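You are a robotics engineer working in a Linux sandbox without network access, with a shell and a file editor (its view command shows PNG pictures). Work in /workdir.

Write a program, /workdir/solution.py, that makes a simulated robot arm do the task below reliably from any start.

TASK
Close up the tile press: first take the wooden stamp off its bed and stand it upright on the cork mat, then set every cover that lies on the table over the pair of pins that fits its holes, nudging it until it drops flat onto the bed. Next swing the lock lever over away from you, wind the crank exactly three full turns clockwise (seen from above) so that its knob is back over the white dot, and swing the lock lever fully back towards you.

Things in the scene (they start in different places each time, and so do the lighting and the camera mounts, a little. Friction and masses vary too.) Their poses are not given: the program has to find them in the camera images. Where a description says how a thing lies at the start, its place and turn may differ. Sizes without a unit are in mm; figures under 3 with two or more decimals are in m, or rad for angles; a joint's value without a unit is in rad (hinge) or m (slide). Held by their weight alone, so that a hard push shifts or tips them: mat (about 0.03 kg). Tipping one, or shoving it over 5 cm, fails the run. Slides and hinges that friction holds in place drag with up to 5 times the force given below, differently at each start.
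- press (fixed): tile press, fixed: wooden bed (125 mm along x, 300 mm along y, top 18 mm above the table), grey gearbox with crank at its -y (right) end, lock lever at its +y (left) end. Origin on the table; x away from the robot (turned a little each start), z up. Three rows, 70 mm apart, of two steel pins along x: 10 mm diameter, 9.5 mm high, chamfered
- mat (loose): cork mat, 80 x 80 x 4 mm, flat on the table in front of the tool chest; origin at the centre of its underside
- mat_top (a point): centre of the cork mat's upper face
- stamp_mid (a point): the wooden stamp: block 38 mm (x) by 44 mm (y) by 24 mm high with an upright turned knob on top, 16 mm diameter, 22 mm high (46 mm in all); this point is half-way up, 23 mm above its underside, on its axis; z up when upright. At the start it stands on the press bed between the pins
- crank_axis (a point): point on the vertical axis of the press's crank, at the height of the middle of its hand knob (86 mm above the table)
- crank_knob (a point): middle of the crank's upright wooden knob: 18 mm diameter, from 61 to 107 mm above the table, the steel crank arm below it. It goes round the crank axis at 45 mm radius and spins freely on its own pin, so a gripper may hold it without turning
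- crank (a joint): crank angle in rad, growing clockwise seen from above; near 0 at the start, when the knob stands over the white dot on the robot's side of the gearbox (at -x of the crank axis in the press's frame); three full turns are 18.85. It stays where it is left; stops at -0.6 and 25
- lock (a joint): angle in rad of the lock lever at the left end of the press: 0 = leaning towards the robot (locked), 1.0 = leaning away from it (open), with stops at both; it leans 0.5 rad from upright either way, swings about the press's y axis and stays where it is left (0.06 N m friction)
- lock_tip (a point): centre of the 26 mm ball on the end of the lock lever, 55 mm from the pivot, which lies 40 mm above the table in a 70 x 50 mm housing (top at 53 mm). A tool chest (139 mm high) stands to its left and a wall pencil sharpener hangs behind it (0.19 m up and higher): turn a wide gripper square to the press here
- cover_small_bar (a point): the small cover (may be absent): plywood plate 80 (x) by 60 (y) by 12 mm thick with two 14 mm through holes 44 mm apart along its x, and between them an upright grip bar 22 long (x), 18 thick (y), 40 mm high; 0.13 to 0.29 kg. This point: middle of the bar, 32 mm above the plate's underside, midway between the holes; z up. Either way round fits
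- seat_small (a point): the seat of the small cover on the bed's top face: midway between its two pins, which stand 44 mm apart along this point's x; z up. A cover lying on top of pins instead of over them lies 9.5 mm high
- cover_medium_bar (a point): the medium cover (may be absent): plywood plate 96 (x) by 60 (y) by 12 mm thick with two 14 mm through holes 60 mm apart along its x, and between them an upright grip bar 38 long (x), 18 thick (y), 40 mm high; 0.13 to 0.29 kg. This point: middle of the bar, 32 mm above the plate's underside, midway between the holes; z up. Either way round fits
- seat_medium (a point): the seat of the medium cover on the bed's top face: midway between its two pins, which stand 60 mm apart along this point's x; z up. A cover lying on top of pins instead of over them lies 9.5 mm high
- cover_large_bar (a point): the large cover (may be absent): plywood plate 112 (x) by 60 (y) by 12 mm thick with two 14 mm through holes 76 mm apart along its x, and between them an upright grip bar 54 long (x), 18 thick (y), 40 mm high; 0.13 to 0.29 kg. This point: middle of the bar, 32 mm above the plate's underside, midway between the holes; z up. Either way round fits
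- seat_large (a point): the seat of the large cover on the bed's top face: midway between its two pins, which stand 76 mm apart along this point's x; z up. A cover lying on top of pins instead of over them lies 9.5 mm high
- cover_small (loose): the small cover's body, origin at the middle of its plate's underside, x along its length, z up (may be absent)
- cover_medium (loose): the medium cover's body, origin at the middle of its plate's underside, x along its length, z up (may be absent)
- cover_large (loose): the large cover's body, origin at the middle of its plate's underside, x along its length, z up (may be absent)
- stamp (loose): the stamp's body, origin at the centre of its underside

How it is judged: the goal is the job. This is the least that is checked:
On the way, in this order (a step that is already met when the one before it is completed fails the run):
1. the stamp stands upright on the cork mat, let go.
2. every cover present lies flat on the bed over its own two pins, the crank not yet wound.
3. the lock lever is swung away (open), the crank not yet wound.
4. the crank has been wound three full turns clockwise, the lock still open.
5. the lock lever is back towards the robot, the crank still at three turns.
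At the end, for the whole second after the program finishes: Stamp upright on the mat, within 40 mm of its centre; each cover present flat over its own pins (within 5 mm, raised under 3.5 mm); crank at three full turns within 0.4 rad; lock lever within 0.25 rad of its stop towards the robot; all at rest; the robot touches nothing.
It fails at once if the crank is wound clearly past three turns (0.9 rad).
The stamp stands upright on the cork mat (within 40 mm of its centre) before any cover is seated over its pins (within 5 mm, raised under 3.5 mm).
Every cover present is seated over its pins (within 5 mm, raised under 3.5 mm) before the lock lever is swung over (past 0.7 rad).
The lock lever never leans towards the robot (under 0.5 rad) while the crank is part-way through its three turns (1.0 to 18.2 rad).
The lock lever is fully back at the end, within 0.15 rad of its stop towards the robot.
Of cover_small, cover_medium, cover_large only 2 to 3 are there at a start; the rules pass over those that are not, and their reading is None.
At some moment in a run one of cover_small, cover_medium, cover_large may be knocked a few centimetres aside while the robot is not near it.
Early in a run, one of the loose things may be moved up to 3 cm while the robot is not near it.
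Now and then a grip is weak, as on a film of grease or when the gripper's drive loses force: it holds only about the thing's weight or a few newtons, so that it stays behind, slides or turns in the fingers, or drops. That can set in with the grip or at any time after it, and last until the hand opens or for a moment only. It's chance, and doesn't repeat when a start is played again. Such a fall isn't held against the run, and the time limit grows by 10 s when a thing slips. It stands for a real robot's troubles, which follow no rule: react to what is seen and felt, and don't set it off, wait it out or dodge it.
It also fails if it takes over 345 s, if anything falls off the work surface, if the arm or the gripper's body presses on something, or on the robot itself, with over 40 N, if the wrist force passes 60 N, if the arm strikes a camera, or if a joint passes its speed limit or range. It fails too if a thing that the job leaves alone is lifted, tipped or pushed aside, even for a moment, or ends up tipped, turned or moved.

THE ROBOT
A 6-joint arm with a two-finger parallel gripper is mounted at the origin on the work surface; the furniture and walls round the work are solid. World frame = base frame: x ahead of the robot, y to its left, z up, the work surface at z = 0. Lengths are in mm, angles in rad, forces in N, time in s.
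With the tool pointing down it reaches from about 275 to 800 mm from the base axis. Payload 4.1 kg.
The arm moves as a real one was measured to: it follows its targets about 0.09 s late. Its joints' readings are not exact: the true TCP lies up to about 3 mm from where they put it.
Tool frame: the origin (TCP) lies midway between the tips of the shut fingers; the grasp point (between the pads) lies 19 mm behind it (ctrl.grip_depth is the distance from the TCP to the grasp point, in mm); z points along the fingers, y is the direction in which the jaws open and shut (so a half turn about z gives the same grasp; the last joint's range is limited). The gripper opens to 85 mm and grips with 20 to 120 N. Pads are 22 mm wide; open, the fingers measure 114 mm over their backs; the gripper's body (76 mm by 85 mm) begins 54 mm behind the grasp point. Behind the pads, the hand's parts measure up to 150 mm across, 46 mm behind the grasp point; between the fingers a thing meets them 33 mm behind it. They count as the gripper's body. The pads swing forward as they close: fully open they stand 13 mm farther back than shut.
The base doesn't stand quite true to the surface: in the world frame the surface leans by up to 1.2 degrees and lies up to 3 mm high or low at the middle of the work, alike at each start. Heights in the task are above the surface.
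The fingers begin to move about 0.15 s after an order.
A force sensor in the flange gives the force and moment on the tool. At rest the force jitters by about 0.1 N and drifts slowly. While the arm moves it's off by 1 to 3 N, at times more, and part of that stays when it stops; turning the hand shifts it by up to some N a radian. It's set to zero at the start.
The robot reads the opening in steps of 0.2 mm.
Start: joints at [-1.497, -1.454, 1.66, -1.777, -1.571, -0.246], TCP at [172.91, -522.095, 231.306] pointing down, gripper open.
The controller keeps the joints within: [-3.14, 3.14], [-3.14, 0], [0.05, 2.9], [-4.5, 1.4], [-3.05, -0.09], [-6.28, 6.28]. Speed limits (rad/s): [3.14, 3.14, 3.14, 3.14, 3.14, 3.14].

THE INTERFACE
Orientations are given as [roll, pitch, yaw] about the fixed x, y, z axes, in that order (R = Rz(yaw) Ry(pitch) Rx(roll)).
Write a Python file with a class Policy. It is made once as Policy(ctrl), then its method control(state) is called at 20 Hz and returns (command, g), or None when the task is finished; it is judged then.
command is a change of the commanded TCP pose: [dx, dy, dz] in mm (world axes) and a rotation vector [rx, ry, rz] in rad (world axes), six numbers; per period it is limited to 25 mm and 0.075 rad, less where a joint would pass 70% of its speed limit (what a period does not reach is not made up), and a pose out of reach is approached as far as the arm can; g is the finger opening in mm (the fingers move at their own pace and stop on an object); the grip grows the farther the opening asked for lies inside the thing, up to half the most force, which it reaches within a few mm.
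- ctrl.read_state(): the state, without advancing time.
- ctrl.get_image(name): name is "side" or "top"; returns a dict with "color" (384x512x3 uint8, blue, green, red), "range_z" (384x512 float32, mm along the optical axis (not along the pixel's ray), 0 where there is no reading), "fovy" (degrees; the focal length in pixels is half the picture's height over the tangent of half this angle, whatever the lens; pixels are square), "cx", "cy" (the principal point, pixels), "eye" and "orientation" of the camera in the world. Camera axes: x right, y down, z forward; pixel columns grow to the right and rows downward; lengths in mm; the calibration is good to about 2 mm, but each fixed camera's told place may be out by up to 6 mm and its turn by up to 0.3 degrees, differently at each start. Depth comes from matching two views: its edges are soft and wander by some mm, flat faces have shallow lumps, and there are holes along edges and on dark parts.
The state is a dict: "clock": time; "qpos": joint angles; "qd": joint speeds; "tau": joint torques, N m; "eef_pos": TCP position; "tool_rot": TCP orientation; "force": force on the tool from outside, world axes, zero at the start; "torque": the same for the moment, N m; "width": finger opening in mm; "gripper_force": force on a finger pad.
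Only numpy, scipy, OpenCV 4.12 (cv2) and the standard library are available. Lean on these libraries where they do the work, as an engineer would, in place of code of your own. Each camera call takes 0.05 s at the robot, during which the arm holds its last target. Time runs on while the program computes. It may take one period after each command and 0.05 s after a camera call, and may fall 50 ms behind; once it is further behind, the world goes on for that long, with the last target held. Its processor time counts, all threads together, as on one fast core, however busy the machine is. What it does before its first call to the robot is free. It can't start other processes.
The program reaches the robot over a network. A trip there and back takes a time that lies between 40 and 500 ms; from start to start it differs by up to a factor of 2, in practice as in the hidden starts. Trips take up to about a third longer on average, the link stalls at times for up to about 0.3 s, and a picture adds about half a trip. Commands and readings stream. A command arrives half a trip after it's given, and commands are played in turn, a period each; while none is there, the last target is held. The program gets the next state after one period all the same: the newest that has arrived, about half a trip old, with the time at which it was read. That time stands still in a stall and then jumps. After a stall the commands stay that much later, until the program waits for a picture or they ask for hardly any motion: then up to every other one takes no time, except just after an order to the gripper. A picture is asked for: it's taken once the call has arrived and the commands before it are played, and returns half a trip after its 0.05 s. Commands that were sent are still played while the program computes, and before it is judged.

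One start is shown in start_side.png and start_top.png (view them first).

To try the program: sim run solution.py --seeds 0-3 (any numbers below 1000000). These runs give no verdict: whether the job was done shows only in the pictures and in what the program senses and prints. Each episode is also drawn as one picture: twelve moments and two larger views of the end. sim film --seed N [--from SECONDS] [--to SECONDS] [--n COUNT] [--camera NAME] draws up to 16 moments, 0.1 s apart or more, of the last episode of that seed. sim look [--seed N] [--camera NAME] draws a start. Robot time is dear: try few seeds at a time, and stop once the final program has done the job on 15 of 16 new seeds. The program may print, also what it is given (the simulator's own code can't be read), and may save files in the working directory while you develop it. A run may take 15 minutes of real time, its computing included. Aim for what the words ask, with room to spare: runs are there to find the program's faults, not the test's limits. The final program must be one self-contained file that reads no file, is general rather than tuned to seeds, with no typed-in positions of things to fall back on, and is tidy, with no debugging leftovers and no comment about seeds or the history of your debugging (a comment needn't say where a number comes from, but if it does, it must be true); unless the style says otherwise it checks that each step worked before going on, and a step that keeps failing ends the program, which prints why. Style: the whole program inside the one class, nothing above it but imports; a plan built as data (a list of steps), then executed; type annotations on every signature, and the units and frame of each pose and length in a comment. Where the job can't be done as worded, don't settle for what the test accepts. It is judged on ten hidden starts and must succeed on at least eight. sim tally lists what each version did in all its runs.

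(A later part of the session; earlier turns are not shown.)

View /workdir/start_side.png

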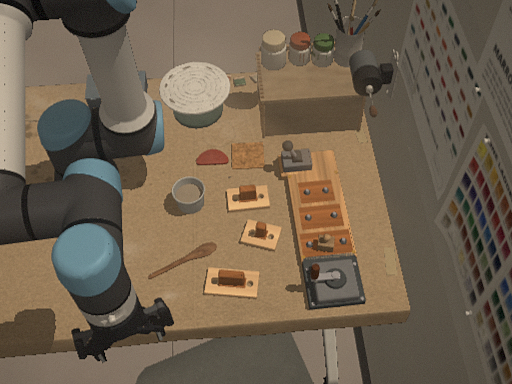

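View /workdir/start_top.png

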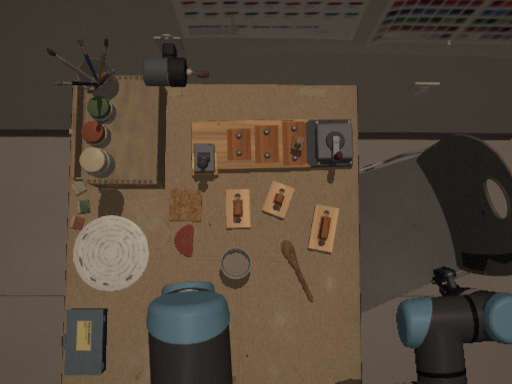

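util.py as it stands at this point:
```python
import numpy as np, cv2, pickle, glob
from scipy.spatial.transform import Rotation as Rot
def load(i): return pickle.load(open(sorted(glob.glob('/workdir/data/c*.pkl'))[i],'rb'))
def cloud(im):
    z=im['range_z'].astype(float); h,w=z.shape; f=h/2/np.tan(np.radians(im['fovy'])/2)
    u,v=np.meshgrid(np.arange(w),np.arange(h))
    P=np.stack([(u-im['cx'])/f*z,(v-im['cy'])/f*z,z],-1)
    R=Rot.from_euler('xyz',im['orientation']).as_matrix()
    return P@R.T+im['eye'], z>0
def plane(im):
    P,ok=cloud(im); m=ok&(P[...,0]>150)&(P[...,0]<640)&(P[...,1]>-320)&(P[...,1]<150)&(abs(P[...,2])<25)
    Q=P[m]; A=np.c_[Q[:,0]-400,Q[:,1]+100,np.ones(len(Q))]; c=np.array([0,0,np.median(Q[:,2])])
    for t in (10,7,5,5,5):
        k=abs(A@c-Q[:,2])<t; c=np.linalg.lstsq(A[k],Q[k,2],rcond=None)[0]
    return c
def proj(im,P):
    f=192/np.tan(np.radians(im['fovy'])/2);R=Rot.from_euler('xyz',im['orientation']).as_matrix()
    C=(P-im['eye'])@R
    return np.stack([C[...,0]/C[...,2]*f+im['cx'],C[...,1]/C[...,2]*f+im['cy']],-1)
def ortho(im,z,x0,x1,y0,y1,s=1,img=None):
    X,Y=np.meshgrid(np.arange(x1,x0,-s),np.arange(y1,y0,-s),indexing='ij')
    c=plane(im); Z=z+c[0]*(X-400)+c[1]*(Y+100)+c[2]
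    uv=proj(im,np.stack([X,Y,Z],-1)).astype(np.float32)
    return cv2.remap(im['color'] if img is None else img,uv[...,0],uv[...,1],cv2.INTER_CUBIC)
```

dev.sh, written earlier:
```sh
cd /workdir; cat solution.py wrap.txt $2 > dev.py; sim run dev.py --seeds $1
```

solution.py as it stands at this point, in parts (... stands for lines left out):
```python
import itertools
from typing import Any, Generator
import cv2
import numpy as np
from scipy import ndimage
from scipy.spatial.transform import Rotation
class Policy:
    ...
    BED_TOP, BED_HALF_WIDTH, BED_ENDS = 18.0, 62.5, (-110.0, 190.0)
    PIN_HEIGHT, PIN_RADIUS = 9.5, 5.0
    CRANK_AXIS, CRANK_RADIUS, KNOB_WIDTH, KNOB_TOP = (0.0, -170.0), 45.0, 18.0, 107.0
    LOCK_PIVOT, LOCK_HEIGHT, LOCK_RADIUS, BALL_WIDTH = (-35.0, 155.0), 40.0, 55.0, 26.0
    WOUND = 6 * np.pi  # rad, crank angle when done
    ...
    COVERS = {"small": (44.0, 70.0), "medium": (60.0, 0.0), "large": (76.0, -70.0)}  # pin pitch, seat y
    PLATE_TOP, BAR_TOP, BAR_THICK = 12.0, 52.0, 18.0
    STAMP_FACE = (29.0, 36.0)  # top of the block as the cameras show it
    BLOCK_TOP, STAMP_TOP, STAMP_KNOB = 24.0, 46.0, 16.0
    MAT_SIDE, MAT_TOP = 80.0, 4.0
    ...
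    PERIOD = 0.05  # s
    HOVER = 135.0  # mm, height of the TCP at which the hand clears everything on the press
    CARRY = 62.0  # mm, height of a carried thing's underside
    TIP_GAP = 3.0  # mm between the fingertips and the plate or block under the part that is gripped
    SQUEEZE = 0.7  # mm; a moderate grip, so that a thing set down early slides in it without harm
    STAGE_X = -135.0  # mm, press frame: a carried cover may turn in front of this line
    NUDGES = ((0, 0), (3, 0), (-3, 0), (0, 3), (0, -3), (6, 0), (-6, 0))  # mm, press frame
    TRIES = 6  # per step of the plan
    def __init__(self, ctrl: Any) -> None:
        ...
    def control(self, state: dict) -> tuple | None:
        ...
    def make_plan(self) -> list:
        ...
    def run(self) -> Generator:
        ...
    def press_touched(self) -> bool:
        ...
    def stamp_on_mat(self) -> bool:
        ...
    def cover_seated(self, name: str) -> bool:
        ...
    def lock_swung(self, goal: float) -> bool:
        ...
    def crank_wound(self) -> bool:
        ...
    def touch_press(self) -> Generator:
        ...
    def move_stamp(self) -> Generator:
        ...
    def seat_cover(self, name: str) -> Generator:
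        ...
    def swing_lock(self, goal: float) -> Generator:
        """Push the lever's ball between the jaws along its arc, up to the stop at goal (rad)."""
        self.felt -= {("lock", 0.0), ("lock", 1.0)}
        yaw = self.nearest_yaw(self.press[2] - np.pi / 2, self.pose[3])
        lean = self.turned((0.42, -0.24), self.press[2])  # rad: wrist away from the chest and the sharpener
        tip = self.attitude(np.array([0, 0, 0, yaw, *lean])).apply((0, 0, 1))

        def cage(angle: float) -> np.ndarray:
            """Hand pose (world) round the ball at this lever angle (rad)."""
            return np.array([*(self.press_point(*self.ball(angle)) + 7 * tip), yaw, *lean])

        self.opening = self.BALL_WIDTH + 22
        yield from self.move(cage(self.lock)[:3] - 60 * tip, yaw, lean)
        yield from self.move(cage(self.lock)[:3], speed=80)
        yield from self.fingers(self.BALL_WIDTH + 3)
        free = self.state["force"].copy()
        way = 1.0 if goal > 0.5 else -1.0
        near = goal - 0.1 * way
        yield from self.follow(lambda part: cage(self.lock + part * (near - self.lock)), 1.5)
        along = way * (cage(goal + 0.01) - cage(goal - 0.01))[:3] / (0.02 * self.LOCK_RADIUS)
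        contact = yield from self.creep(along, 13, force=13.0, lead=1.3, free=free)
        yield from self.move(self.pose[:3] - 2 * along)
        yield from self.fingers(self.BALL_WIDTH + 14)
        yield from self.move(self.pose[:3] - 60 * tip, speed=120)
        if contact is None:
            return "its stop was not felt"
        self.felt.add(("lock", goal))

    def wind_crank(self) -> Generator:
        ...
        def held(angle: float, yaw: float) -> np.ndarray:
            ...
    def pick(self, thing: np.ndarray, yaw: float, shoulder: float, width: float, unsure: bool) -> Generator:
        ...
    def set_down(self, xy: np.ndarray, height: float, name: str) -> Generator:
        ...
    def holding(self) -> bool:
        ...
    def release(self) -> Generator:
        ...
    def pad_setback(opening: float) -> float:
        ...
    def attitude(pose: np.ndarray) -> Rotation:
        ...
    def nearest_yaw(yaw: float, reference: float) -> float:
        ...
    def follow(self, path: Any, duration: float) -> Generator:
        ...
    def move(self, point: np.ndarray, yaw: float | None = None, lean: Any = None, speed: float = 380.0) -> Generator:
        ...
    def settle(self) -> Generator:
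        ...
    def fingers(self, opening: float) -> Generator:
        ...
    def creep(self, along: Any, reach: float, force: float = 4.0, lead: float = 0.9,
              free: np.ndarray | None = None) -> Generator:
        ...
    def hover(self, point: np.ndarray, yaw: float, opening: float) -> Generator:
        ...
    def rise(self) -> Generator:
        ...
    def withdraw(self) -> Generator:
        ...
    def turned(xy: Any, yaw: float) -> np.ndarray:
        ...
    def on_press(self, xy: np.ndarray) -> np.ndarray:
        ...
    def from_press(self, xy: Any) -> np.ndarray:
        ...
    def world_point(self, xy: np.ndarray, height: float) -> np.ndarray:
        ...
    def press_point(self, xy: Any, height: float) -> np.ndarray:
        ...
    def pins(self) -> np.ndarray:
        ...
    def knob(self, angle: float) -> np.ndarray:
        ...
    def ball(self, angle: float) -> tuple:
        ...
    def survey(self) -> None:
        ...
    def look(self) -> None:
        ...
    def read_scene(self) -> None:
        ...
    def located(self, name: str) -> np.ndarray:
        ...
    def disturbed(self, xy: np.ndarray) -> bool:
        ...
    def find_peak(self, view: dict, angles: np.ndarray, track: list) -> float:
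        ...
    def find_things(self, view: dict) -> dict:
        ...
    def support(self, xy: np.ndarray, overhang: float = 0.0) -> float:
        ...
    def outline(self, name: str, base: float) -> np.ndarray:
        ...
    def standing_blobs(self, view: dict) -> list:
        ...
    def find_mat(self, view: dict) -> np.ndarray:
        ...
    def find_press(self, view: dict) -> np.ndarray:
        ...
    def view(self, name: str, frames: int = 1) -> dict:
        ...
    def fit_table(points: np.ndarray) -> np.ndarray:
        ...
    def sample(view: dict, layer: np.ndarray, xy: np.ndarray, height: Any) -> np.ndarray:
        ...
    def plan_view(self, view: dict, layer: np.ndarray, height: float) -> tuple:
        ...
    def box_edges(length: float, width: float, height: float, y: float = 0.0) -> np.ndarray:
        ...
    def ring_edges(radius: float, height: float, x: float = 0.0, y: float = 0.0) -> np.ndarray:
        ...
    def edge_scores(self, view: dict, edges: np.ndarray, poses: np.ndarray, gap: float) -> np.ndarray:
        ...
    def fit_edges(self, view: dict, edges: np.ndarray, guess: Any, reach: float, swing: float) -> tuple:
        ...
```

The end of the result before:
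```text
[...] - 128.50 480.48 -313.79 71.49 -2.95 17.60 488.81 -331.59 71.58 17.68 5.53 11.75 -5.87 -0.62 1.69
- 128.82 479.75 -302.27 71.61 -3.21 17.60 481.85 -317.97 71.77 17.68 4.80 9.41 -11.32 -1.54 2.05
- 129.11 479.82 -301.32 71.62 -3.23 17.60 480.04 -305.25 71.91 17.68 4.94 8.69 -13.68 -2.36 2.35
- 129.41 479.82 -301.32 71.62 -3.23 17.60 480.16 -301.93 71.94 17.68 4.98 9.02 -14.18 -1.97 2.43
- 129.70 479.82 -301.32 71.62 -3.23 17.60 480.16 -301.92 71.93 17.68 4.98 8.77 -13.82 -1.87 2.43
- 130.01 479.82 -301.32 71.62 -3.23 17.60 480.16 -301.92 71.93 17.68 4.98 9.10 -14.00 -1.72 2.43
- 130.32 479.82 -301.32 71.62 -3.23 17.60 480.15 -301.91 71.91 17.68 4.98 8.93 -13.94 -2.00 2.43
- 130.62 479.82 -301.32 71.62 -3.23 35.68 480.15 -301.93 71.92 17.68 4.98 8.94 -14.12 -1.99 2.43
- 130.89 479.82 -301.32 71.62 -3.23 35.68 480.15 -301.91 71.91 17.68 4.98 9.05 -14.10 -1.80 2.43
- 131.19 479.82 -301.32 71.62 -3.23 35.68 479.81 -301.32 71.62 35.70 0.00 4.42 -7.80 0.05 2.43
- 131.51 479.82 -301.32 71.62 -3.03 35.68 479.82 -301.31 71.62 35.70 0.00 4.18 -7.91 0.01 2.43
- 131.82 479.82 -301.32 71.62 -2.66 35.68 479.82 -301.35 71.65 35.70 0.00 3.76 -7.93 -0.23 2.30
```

```bash
cd /workdir; python3 - <<'E'
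s=open('solution.py').read()
s=s.replace("contact = yield from self.creep(along, 13, force=13.0, lead=1.3, free=free)",
"lead = 1.6 if goal > 0.5 else 3.5  # mm: the arm gives more easily when it pulls\n        contact = yield from self.creep(along, 14, force=12.0, lead=lead, free=free)")
open('solution.py','w').write(s)
E
cat > show.py <<'E'
import sys,pickle,cv2,numpy as np
from util import *
R=[]
for f in sys.argv[1:]:
    S=pickle.load(open('logs/'+f+'.pkl','rb')); r=[]
    for n,im in S[-3:]:
        sl=np.s_[85:300,160:380] if n=='top' else np.s_[120:335,150:370]
        r.append(im['color'][sl])
    P,ok=cloud(im); h=cv2.applyColorMap(np.clip((P[...,2]+15)*255/110,0,255).astype(np.uint8),cv2.COLORMAP_TURBO); h[~ok]=0; r.append(h[sl])
    R.append(np.hstack(r))
cv2.imwrite('a.png',cv2.resize(np.vstack(R),None,fx=2.3,fy=2.3,interpolation=cv2.INTER_CUBIC))
E
python3 show.py 754331758_1 754331758_2 754331758_5; bash dev.sh 12-15
```

View /workdir/a.png

```text
seed 12: ran (181.6 s, 1.77 s of it while the program computed)
  peaks (forces smoothed over 0.04 s; joint_speed as a share of its limit): {'wrist_N': 31.35, 'joint_speed': 0.54}
  printed:
    log 211515301
         look 0 mat [-158.2  174. ] sta [ -6.3 -49.8  46.3  18. ] med [-153.1 -189.7   -5.     0. ] lar [-163.7  -76.    14.7    0. ] sma [-152.7   37.   -76.     0. ] crank 0.07 lock 0.06
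         dist 0 0 False
         creep [ 0  0 -1] 15.24 of 22 t 5.7-13.0 gf 6.5
         creep [-0.1 -1.   0. ] 11.62 of 22 t 13.4-17.6 gf 2.1
         creep [-1.   0.1  0. ] 6.17 of 22 t 20.4-22.9 gf 2.8
         press [ 545.4 -137.7   -0.1] shift [-3.3 -2.5] [ 0.4 -4.3] dz -1.1 slope [-0.42, 0.52]
     24.4 s  locate the press by touch: carried out
         dist 43 4 False
         creep [ 0  0 -1] 6.08 of 10 t 33.8-37.3 gf 1.5
     38.0 s  stand the stamp on the mat: carried out
         look 1 mat [-158.2  174.2] sta [-159.5  173.2   46.3    4. ] med [-153.  -189.8   -5.     0. ] lar [-163.9  -76.1   14.7    0. ] sma [-95.6  54.4  85.5   0. ] crank 0.12 lock 0.05
         dist 10 0 False
         creep [ 0  0 -1] 11.62 of 16.5 t 53.6-58.8 gf 22.8
     59.5 s  seat the small cover: carried out
         look 2 mat [-158.2  174.2] sta [-159.2  173.3   45.7    4. ] med [-153.2 -189.9   -5.     0. ] lar [-163.7  -76.    14.7    0. ] sma [-0.5 68.8 -0.8 18. ] crank 0.10 lock 0.06
         dist 16 0 False
         creep [ 0  0 -1] 12.35 of 16.5 t 75.4-81.1 gf 23.0
     81.8 s  seat the medium cover: carried out
         look 3 mat [-157.9  174.2] sta [-159.5  173.4   45.7    4. ] med [ 1.3 -1.  -0.3 18. ] sma [-0.6 68.9 -0.7 18. ] lar [-163.8  -76.    14.7    0. ] crank 0.05 lock 0.04
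         dist 0 0 False
         creep [ 0  0 -1] 11.74 of 16.5 t 95.1-100.0 gf 22.9
    100.8 s  seat the large cover: carried out
         look 4 mat [-157.9  173.9] sta [-159.3  173.2   47.     4. ] med [ 1.4 -0.8 -0.3 18. ] lar [  0.8 -70.8  -0.6  18. ] sma [-0.5 68.8 -0.8 18. ] crank 0.12 lock 0.07
         creep [ 0.9 -0.1 -0.5] 8.56 of 14 t 109.9-112.9 gf 8.5
    114.7 s  open the lock: carried out
         look 5 mat [-157.9  173.9] sta [-159.5  173.2   45.7    4. ] med [ 1.4 -0.7 -0.3 18. ] lar [  0.7 -70.9  -0.6  18. ] sma [-0.6 68.6 -0.8 18. ] crank 0.05 lock 0.95
    162.4 s  wind the crank: carried out
         look 6 mat [-158.2  174.2] sta [-159.3  173.1   45.7    4. ] med [ 1.3 -0.9 -0.3 18. ] lar [  0.9 -70.9  -0.6  18. ] sma [-0.4 68.6 -0.7 18. ] crank 18.94 lock 0.98
         creep [-0.9  0.1 -0.5] 7.77 of 14 t 171.2-175.0 gf 7.3
    176.8 s  close the lock: carried out
         look 7 mat [-157.9  173.9] sta [-159.3  173.3   45.7    4. ] med [ 1.4 -0.8 -0.3 18. ] lar [  0.8 -70.9  -0.6  18. ] sma [-0.6 68.7 -0.8 18. ] crank 18.94 lock 0.01
    178.8 s  every step is checked and done
seed 13: ran (186.77 s, 1.98 s of it while the program computed)
  peaks (forces smoothed over 0.04 s; joint_speed as a share of its limit): {'wrist_N': 26.33, 'joint_speed': 0.61}
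  printed:
    log 211165426
         look 0 mat [-178.5  171.5] sta [  4.3  -3.6 -15.3  18. ] lar [-223.7 -201.6   21.6    0. ] med [-185.3   47.1   92.8    0. ] sma [-210.1  -77.2  -74.6    0. ] crank 0.10 lock 0.08
         dist 81 31 True
         press [ 609.7 -142.1   -0. ] shift [-5.2 -1.7] [-5.2 -1.7] dz 0.0 slope [-0.44, 0.43]
      4.4 s  locate the press by touch: something near the pin has moved
         look 1 mat [-178.5  171.6] sta [  1.3  -3.3 -13.8  18. ] lar [-223.5 -201.7   21.6    0. ] med [-185.6   47.1   92.8    0. ] sma [-210.   -77.1  -74.1    0. ] crank 0.09 lock 0.07
         dist 94 8 False
         creep [ 0  0 -1] 13.81 of 22 t 11.4-18.0 gf 2.7
         creep [0. 1. 0.] 10.12 of 22 t 18.3-22.2 gf 2.4
         creep [-1.  0.  0.] 8.66 of 22 t 24.9-28.4 gf 2.3
         press [ 609.7 -142.1   -0. ] shift [-5.2 -1.7] [-3.9 -1.6] dz 0.3 slope [-0.44, 0.43]
     29.8 s  locate the press by touch: carried out
         dist 43 0 False
         creep [ 0  0 -1] 4.55 of 10 t 38.6-41.2 gf 1.9
     42.0 s  stand the stamp on the mat: carried out
         look 2 mat [-178.5  171.5] sta [-179.6  172.9  -13.8    4. ] lar [-223.4 -201.7   21.6    0. ] med [-184.1   57.   -84.3    0. ] sma [-206.8  -44.   -81.3    0. ] crank 0.10 lock 0.05
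         dist 4 0 False
         creep [ 0  0 -1] 11.62 of 16.5 t 56.2-61.1 gf 22.6
     61.8 s  seat the small cover: carried out
         look 3 mat [-178.5  171.5] sta [-179.1  173.   -15.3    4. ] lar [-223.5 -201.7   21.6    0. ] med [-184.    56.9  -84.2    0. ] sma [ 1.2 70.1 -1.1 18. ] crank 0.12 lock 0.10
         dist 7 0 False
         creep [ 0  0 -1] 11.46 of 16.5 t 76.7-81.3 gf 22.7
     82.0 s  seat the medium cover: carried out
         look 4 mat [-178.5  171.5] sta [-179.   173.   -16.5    4. ] lar [-223.5 -201.6   21.2    0. ] sma [ 1.  70.  -1.1 18. ] med [ 1.1 -0.5  0.8 18. ] crank 0.12 lock 0.05
         dist 47 26 True
     87.5 s  seat the large cover: it has moved since the last look
         look 5 mat [-178.5  171.5] sta [-180.2  170.3  -15.3    4. ] lar [-223.5 -201.5   21.6    0. ] sma [ 0.9 69.9 -0.5 18. ] med [ 1.2 -0.9  0.4 18. ] crank 0.10 lock 0.11
         dist 14 0 False
         creep [ 0  0 -1] 11.8 of 16.5 t 100.1-104.8 gf 22.9
    105.5 s  seat the large cover: carried out
         look 6 mat [-178.5  171.5] sta [-180.1  170.1  -15.3    4. ] lar [  1.1 -71.5  -0.8  18. ] sma [ 1.2 69.8  0.  18. ] med [ 1.1 -0.8  0.4 18. ] crank 0.10 lock 0.04
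         creep [ 0.9 -0.  -0.5] 8.61 of 14 t 114.8-117.8 gf 7.0
    119.8 s  open the lock: carried out
         look 7 mat [-178.5  171.5] sta [-179.1  173.   -16.5    4. ] lar [  1.3 -71.4  -0.9  18. ] sma [ 0.9 70.  -0.5 18. ] med [ 1.1 -0.7  0.8 18. ] crank 0.09 lock 1.00
    167.6 s  wind the crank: carried out
         look 8 mat [-178.7  171.5] sta [-179.3  173.1  -15.3    4. ] lar [  1.3 -71.5  -0.8  18. ] sma [ 1.  70.  -0.5 18. ] med [ 1.1 -0.8  0.4 18. ] crank 18.87 lock 1.00
         creep [-0.9  0.  -0.5] 7.5 of 14 t 176.4-180.2 gf 6.9
    182.0 s  close the lock: carried out
         look 9 mat [-178.4  171.5] sta [-179.5  173.3  -15.3    4. ] lar [  1.2 -71.4  -0.9  18. ] sma [ 1.1 70.3 -1.1 18. ] med [ 1.1 -0.8  0.4 18. ] crank 18.87 lock 0.01
    184.0 s  every step is checked and done
seed 14: ran (168.64 s, 1.23 s of it while the program computed)
  peaks (forces smoothed over 0.04 s; joint_speed as a share of its limit): {'wrist_N': 29.81, 'joint_speed': 0.55}
  printed:
    log 211091998
         look 0 mat [-145.9  200.6] sta [-2.6 28.8 71.3 18. ] lar [-181.  -109.7  -88.1    0. ] sma [-174.9   42.2  -51.2    0. ] crank 0.03 lock 0.07
         dist 81 10 False
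         creep [ 0  0 -1] 13.16 of 22 t 6.3-14.3 gf 2.6
         creep [-0.1  1.   0. ] 7.21 of 22 t 14.7-18.5 gf 3.0
         creep [-1.  -0.1  0. ] 7.33 of 22 t 21.2-25.0 gf 2.6
         press [ 557.4 -149.3    0.1] shift [ 0.5 -4.3] [ 3.4 -6.9] dz 0.9 slope [-0.44, 0.49]
     26.4 s  locate the press by touch: carried out
         dist 16 0 False
         creep [ 0  0 -1] 7.74 of 10 t 35.9-40.8 gf 3.2
     41.7 s  stand the stamp on the mat: carried out
         look 1 mat [-146.1  200.9] sta [-147.3  202.1   68.6    4. ] lar [-212.7  -78.6  -88.1    0. ] sma [-174.7   42.   -51.3    0. ] crank 0.05 lock 0.08
         dist 4 0 False
         creep [ 0  0 -1] 11.72 of 16.5 t 57.1-63.7 gf 22.6
     64.6 s  seat the small cover: carried out
         look 2 mat [-145.9  200.6] sta [-147.2  202.    68.6    4. ] sma [ 0.1 69.2 -0.1 18. ] lar [-212.6  -78.6  -88.1    0. ] crank 0.00 lock 0.09
         dist 2 0 False
         creep [ 0  0 -1] 11.61 of 16.5 t 80.3-86.2 gf 22.6
     87.2 s  seat the large cover: carried out
         look 3 mat [-145.9  200.6] sta [-148.2  198.5   70.1    4. ] lar [  0.2 -69.9  -0.1  18. ] sma [-0.2 69.2 -0.1 18. ] crank 0.02 lock 0.06
         creep [ 0.9  0.1 -0.5] 9.36 of 14 t 96.9-101.0 gf 6.4
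    103.0 s  open the lock: carried out
         look 4 mat [-146.2  200.8] sta [-147.3  201.9   68.6    4. ] lar [  0.  -70.1  -0.6  18. ] sma [ 0.2 69.2 -0.1 18. ] crank 0.09 lock 1.00
    148.5 s  wind the crank: carried out
         look 5 mat [-146.1  200.9] sta [-147.3  202.2   69.2    4. ] lar [  0.3 -69.9  -0.1  18. ] sma [-0.  69.3 -0.1 18. ] crank 18.85 lock 1.00
         creep [-0.9 -0.1 -0.5] 7.07 of 14 t 157.8-161.6 gf 7.5
    163.5 s  close the lock: carried out
         look 6 mat [-146.1  200.9] sta [-147.3  201.9   68.6    4. ] lar [ -0.  -70.1  -0.6  18. ] sma [ 0.1 69.3 -0.1 18. ] crank 18.87 lock 0.09
    165.4 s  every step is checked and done
seed 15: stopped at 68.78 s: the force at the wrist passed 60 N (68.78 s, 1.12 s of it while the program computed)
  peaks (forces smoothed over 0.04 s; joint_speed as a share of its limit): {'wrist_N': 66.21, 'joint_speed': 0.54}
  printed:
    log 211593721
         look 0 mat [-151.8  176.2] sta [ -5.4 -56.9  15.   18. ] lar [-142.8 -142.4   75.     0. ] med [-163.7    3.6   25.2    0. ] crank 0.05 lock 0.02
         dist 1 0 False
         creep [ 0  0 -1] 14.69 of 22 t 5.5-12.7 gf 2.5
         creep [-0.1 -1.   0. ] 12.9 of 22 t 13.1-17.5 gf 2.0
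         creep [-1.   0.1  0. ] 6.13 of 22 t 20.3-22.8 gf 2.4
         press [ 528.5 -153.    -0.1] shift [-0.6 -0.9] [ 3.1 -4.1] dz -0.6 slope [-0.56, 0.53]
     24.3 s  locate the press by touch: carried out
         dist 38 0 False
         creep [ 0  0 -1] 5.4 of 10 t 33.3-36.2 gf 1.2
     37.2 s  stand the stamp on the mat: carried out
         look 1 mat [-151.8  176.4] sta [-152.3  176.9   11.8    4. ] lar [ -92.  -169.4   91.8    0. ] med [-163.8    3.7   25.     0. ] crank 0.07 lock 0.04
         dist 0 0 False
         creep [ 0  0 -1] 11.41 of 16.5 t 51.0-55.7 gf 23.1
     56.5 s  seat the medium cover: carried out
         look 2 mat [-151.8  176.6] sta [-152.8  176.6   13.3    4. ] lar [ -92.1 -169.4   91.8    0. ] med [ 1.5 -1.5  0.2 18. ] crank 0.03 lock 0.04
         dist 113 51 True
     62.3 s  seat the large cover: it has moved since the last look
         look 3 mat [-151.8  176.2] sta [-152.4  176.8   12.1    4. ] lar [ -92.2 -169.4   91.8    0. ] med [ 1.5 -1.4  0.2 18. ] crank 0.07 lock 0.06
         dist 40 21 False
seed 12 drawn, picture: /workdir/pics/film_28_12.png
seed 13 drawn, picture: /workdir/pics/film_28_13.png
seed 14 drawn, picture: /workdir/pics/film_28_14.png
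seed 15 drawn, picture: /workdir/pics/film_28_15.png
4 run
```

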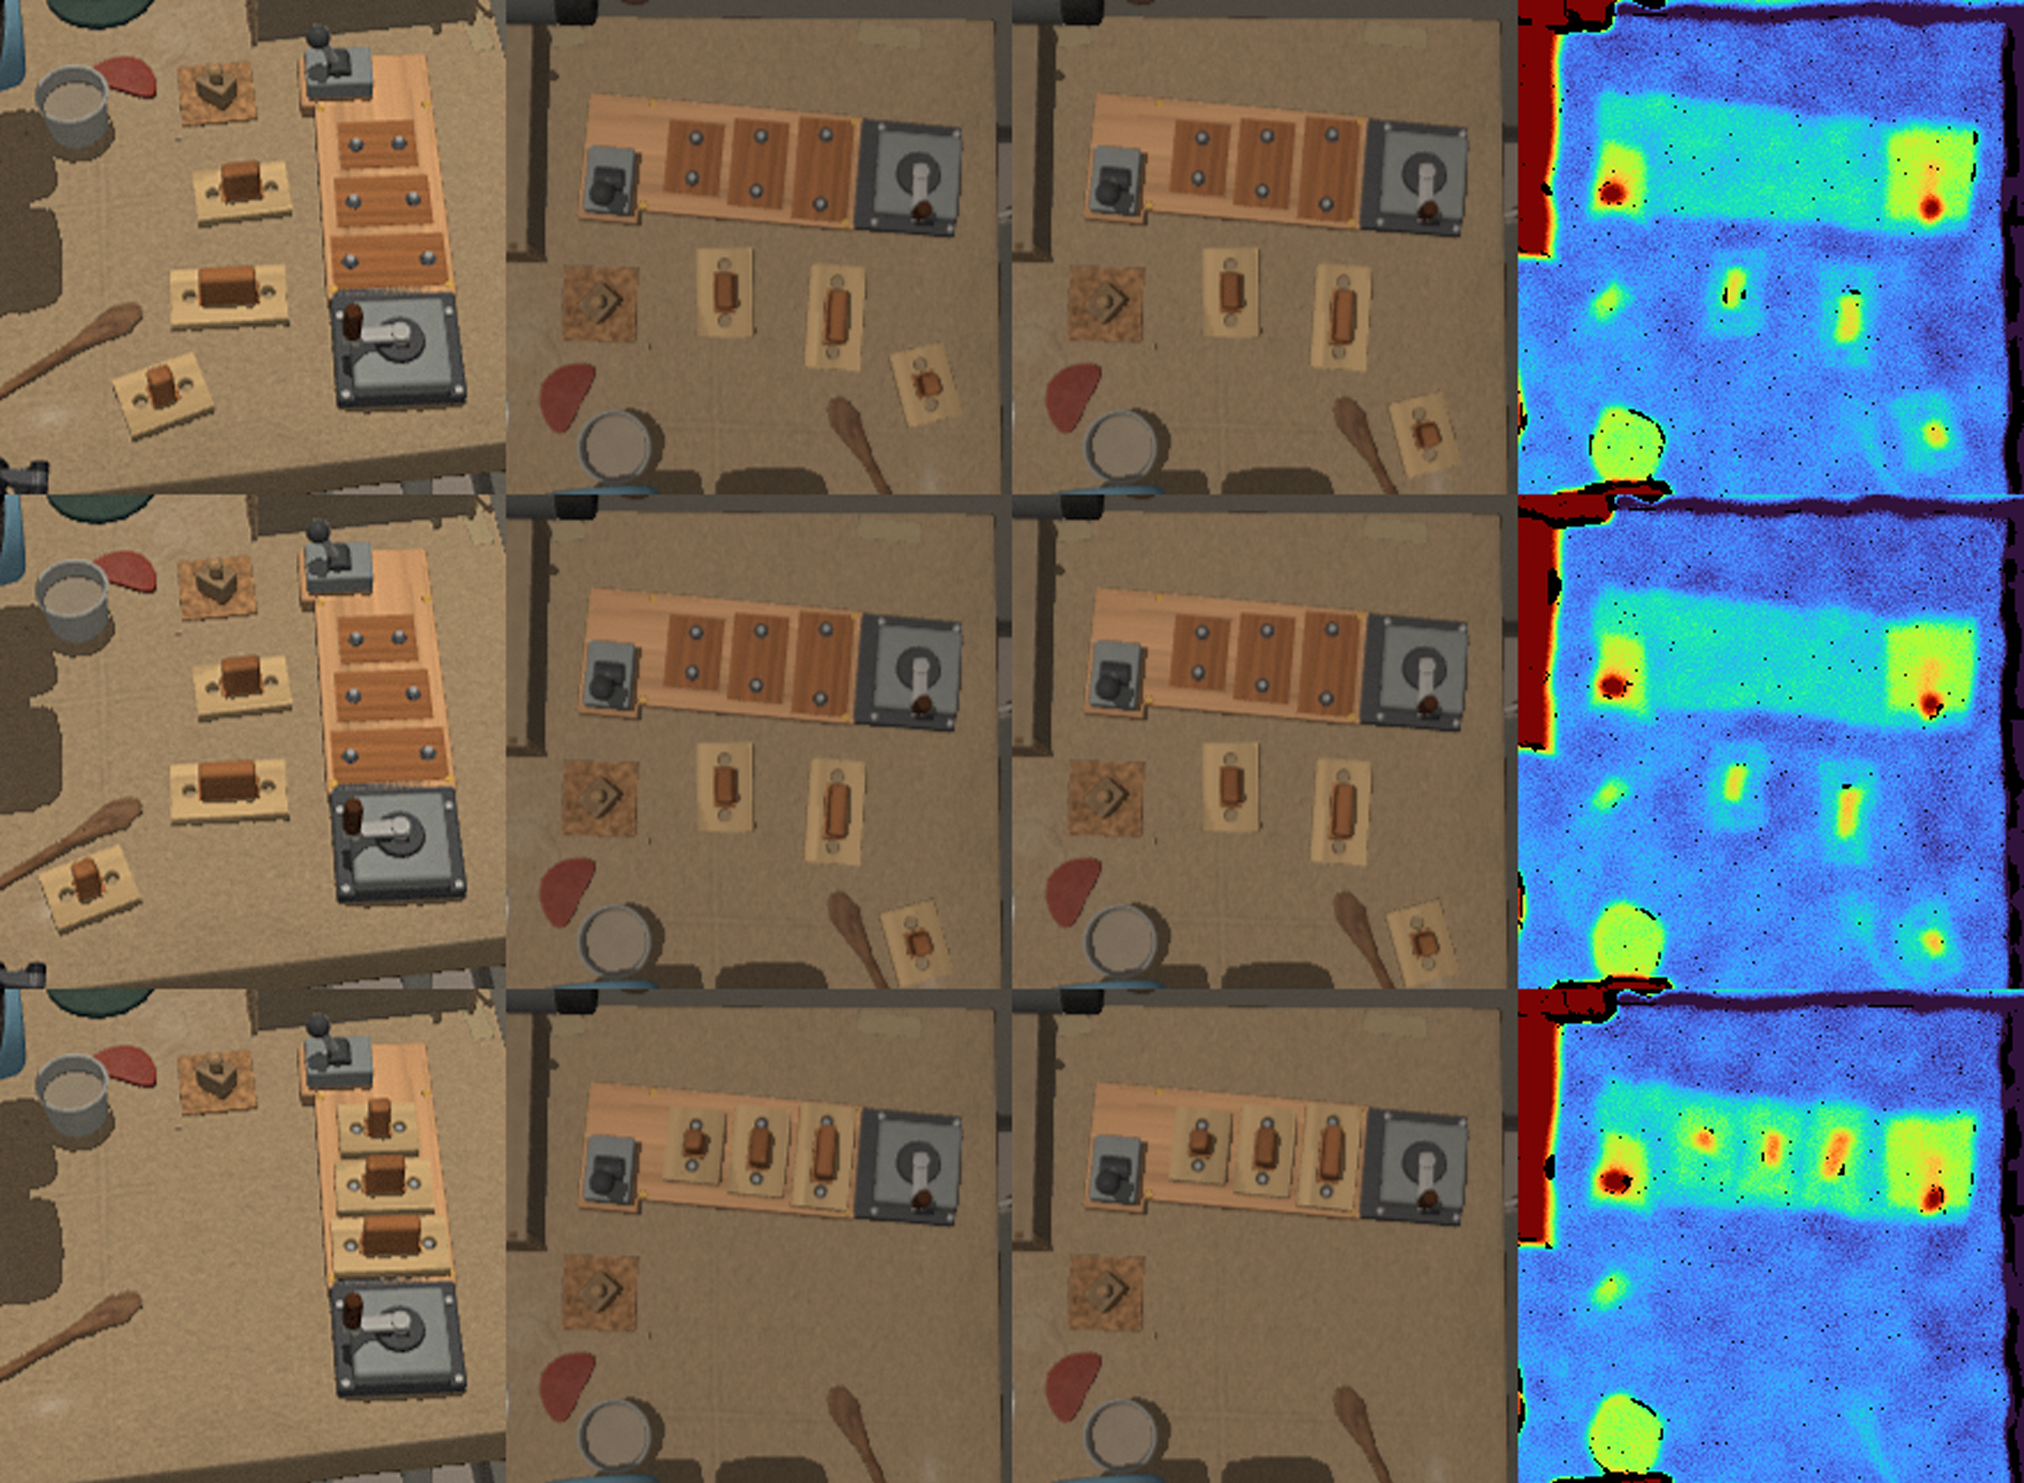

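View /workdir/pics/film_28_15.png

```bash
cd /workdir; tail -12 logs/211593721.txt | cut -c1-110 | awk 'NR%3==0'; cat > t5.py <<'E'
from util import *
from solution import Policy
from scipy import ndimage
np.set_printoptions(suppress=True,precision=1)
class C:
    q=[]
    def read_state(s): return {'eef_pos':np.zeros(3),'tool_rot':np.zeros(3)}
    def get_image(s,n): m,im=s.q.pop(0); assert m==n; return im
def diff(before,now,xy):
    hidden = ndimage.binary_dilation(now["height"] > 85, iterations=5)
    near = np.linalg.norm(before["xy"] - xy, axis=2) < 60
    o=[]
    for w,th in((3,12),(5,10),(5,14)):
        hi=ndimage.maximum_filter(np.nan_to_num(before['height'],nan=200),w); lo=ndimage.minimum_filter(np.nan_to_num(before['height'],nan=0),w)
        hi2=ndimage.maximum_filter(np.nan_to_num(now['height'],nan=200),w)
        o.append(int((near&~hidden&((now['height']>hi+th)|(before['height']>hi2+th))).sum()))
    return o
for run in('754331758','211515301','211165426','211091998','211593721'):
    c=C(); p=Policy(c); print(run)
    for k in range(len(glob.glob(f'logs/{run}_*.pkl'))):
        c.q=pickle.load(open(f'logs/{run}_{k}.pkl','rb'))
        if k==0: p.survey(); sp=p.find_press(p.views['side']); continue
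        while len(c.q)>3:
            n=p.view('side'); print('  hover',{a:diff(p.views['side'],n,t[:2]) for a,t in p.things.items()})
        old,ov=p.things,p.views['side']; p.look()
        for a,t in old.items():
            if a in p.things and 5<np.linalg.norm(t[:2]-p.things[a][:2])<80: print('  MOVED',a,np.linalg.norm(t[:2]-p.things[a][:2]).round(),diff(ov,p.views['side'],t[:2]))
        o=[]
        for a,t in p.things.items():
            if a!='stamp' and t[3]==18:
                g=sp[:2]+p.turned(p.on_press(t[:2]),sp[2])
                sc=[p.fit_edges(p.views['side'],p.outline(a,b),(*g,t[2]),9,0) for b in (18,)]
                o.append((a,p.turned(sc[0][0][:2]-g,-sp[2]),round(sc[0][1],2)))
        if o: print('  seat',*o)
E
python3 t5.py | sed 's/array//g'
```

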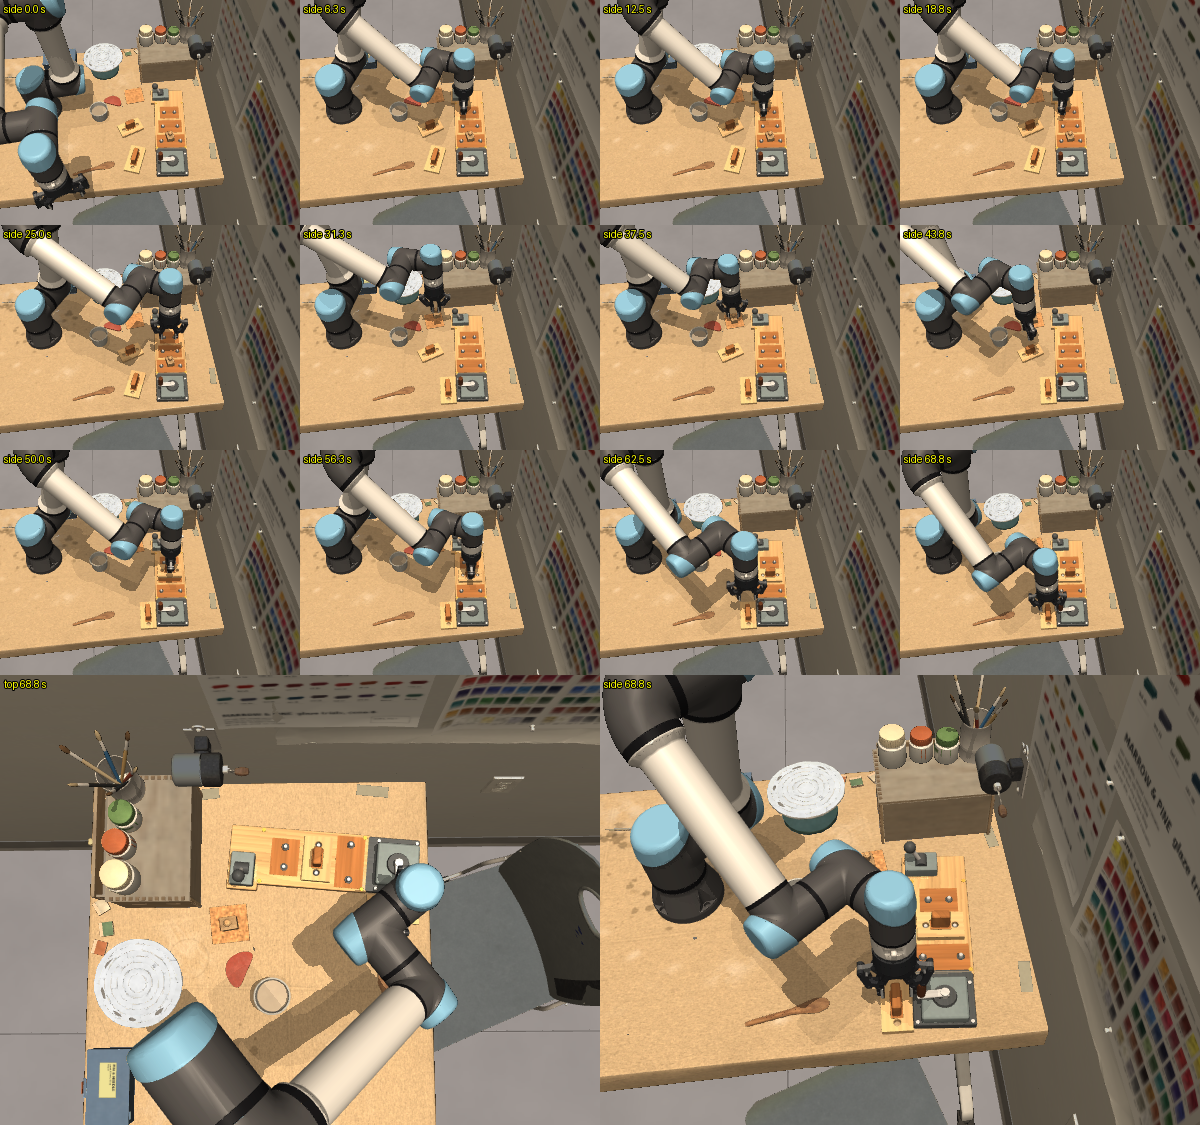

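```text
- 68.21 425.08 -317.91 76.96 -1.63 46.00 425.13 -317.96 117.59 46.07 0.00 -0.19 -0.36 1.32 0.73
- 68.33 425.08 -317.91 59.72 -1.63 46.00 425.15 -317.97 105.15 46.07 0.00 -0.08 -1.12 0.51 0.73
- 68.50 425.08 -317.91 42.48 -1.63 46.00 425.11 -317.91 85.02 46.07 0.00 0.41 -0.29 0.67 0.73
- 68.67 425.08 -317.91 26.19 -1.63 46.00 425.12 -317.95 66.83 46.07 0.00 0.48 -0.99 0.83 0.73
754331758
  hover {'stamp': [2, 1, 0], 'medium': [0, 0, 0], 'large': [0, 0, 0], 'small': [0, 0, 0]}
  hover {'stamp': [4, 0, 0], 'medium': [0, 0, 0], 'large': [0, 0, 0], 'small': [0, 0, 0]}
  hover {'stamp': [1, 1, 0], 'medium': [0, 0, 0], 'large': [0, 0, 0], 'small': [10, 4, 2]}
  seat ('small', ([-0.7, -1.3]), 0.61)
  hover {'stamp': [9, 8, 7], 'small': [0, 0, 0], 'medium': [0, 0, 0], 'large': [0, 0, 0]}
  seat ('small', ([-0.9, -1.3]), 0.61) ('medium', ([-0.2, -1.2]), 0.62)
  hover {'stamp': [1, 0, 0], 'small': [6, 1, 0], 'medium': [6, 2, 0], 'large': [0, 1, 0]}
  seat ('small', ([-1. , -1.3]), 0.61) ('medium', ([-0.2, -1.5]), 0.62) ('large', ([-0.7, -1.2]), 0.65)
  seat ('small', ([-1. , -1.3]), 0.61) ('medium', ([-0.2, -1.5]), 0.62) ('large', ([-0.7, -1.3]), 0.66)
  seat ('small', ([-1. , -1.3]), 0.61) ('medium', ([-0.2, -1.5]), 0.63) ('large', ([-0.6, -1.2]), 0.65)
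  seat ('small', ([-0.7, -1.3]), 0.6) ('medium', ([ 0.1, -1.5]), 0.63) ('large', ([-0.6, -1.2]), 0.66)
  seat ('small', ([-0.7, -1.3]), 0.61) ('medium', ([-0.2, -1.5]), 0.63) ('large', ([-0.7, -1.3]), 0.66)
211515301
  hover {'stamp': [4, 0, 0], 'medium': [0, 0, 0], 'large': [0, 0, 0], 'small': [0, 0, 0]}
  hover {'stamp': [1, 1, 0], 'medium': [1, 0, 0], 'large': [0, 0, 0], 'small': [209, 226, 153]}
  MOVED small 60.0 [216, 210, 144]
  hover {'stamp': [13, 10, 4], 'medium': [1, 0, 0], 'large': [1, 0, 0], 'small': [1, 0, 0]}
  seat ('small', ([-0.3, -0.8]), 0.66)
  hover {'stamp': [18, 19, 15], 'medium': [1, 1, 0], 'large': [24, 21, 14], 'small': [0, 0, 0]}
  seat ('medium', ([-0. ,  0.3]), 0.72) ('small', ([-0.3, -1.1]), 0.66)
  hover {'stamp': [15, 9, 7], 'medium': [1, 0, 0], 'small': [0, 0, 0], 'large': [0, 0, 0]}
  seat ('medium', ([0., 0.]), 0.71) ('large', ([-0.4,  0.7]), 0.7) ('small', ([-0.3, -1. ]), 0.66)
  seat ('medium', ([ 0. , -0.3]), 0.71) ('large', ([-0.3,  0.7]), 0.7) ('small', ([-0.3, -0.7]), 0.66)
  seat ('medium', ([-0. ,  0.3]), 0.71) ('large', ([-0.4,  0.7]), 0.7) ('small', ([-0.6, -0.7]), 0.66)
  seat ('medium', ([0., 0.]), 0.71) ('large', ([-0.4,  0.7]), 0.7) ('small', ([-0.3, -1. ]), 0.66)
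211165426
  hover {'stamp': [11, 12, 8], 'large': [1, 3, 0], 'medium': [8, 5, 1], 'small': [0, 0, 0]}
  hover {'stamp': [19, 10, 7], 'large': [0, 0, 0], 'medium': [9, 8, 6], 'small': [0, 0, 0]}
  hover {'stamp': [0, 0, 0], 'large': [0, 0, 0], 'medium': [0, 0, 0], 'small': [0, 0, 0]}
  MOVED medium 10.0 [59, 39, 20]
  MOVED small 33.0 [150, 148, 99]
  hover {'stamp': [25, 21, 14], 'large': [0, 0, 0], 'medium': [15, 12, 6], 'small': [0, 0, 0]}
  seat ('small', ([ 0.1, -1.5]), 0.59)
  hover {'stamp': [13, 12, 5], 'large': [0, 0, 0], 'medium': [0, 0, 0], 'small': [0, 0, 0]}
  seat ('small', ([ 0.1, -1.5]), 0.59) ('medium', ([-0.3,  0.4]), 0.6)
  hover {'stamp': [5, 5, 1], 'large': [0, 0, 0], 'small': [0, 0, 0], 'medium': [2, 0, 0]}
  seat ('small', ([ 0.1, -1.2]), 0.59) ('medium', ([-0.4,  0.8]), 0.61)
  hover {'stamp': [2, 2, 0], 'large': [1, 2, 1], 'small': [0, 1, 0], 'medium': [1, 1, 0]}
  seat ('large', ([0.3, 1.2]), 0.62) ('small', ([-0.3, -1.2]), 0.59) ('medium', ([-0.3,  0.7]), 0.61)
  seat ('large', ([0.3, 1.1]), 0.63) ('small', ([ 0.1, -1.2]), 0.59) ('medium', ([-0.3,  0.7]), 0.6)
  seat ('large', ([0.3, 1.2]), 0.62) ('small', ([ 0.1, -1.2]), 0.59) ('medium', ([-0. ,  0.7]), 0.61)
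  seat ('large', ([0.3, 1.2]), 0.62) ('small', ([ 0.1, -1.8]), 0.59) ('medium', ([-0.1,  0.7]), 0.61)
211091998
  hover {'stamp': [13, 11, 7], 'large': [1, 0, 0], 'small': [0, 0, 0]}
  hover {'stamp': [0, 0, 0], 'large': [0, 0, 0], 'small': [0, 0, 0]}
  MOVED large 44.0 [579, 598, 438]
  hover {'stamp': [0, 2, 0], 'large': [0, 0, 0], 'small': [0, 0, 0]}
  seat ('small', ([-1.2,  0.1]), 0.56)
  hover {'stamp': [20, 18, 12], 'small': [5, 0, 0], 'large': [0, 0, 0]}
  seat ('large', ([-0.8,  0.1]), 0.61) ('small', ([-0.8, -0.2]), 0.56)
  seat ('large', ([-0.8,  0.4]), 0.61) ('small', ([-1.2, -0.2]), 0.56)
  seat ('large', ([-1.1,  0.1]), 0.61) ('small', ([-0.8, -0.3]), 0.57)
  seat ('large', ([-0.7,  0.4]), 0.61) ('small', ([-1.2, -0.3]), 0.56)
211593721
  hover {'stamp': [2, 2, 0], 'large': [0, 0, 0], 'medium': [0, 0, 0]}
  hover {'stamp': [1, 1, 0], 'large': [2, 0, 0], 'medium': [0, 0, 0]}
  MOVED large 57.0 [707, 719, 569]
  hover {'stamp': [12, 11, 10], 'large': [3, 0, 0], 'medium': [0, 1, 0]}
  seat ('medium', ([-0.6,  1.1]), 0.57)
  hover {'stamp': [0, 0, 0], 'large': [20, 1, 0], 'medium': [20, 18, 10]}
  seat ('medium', ([-0.6,  1.1]), 0.57)
```

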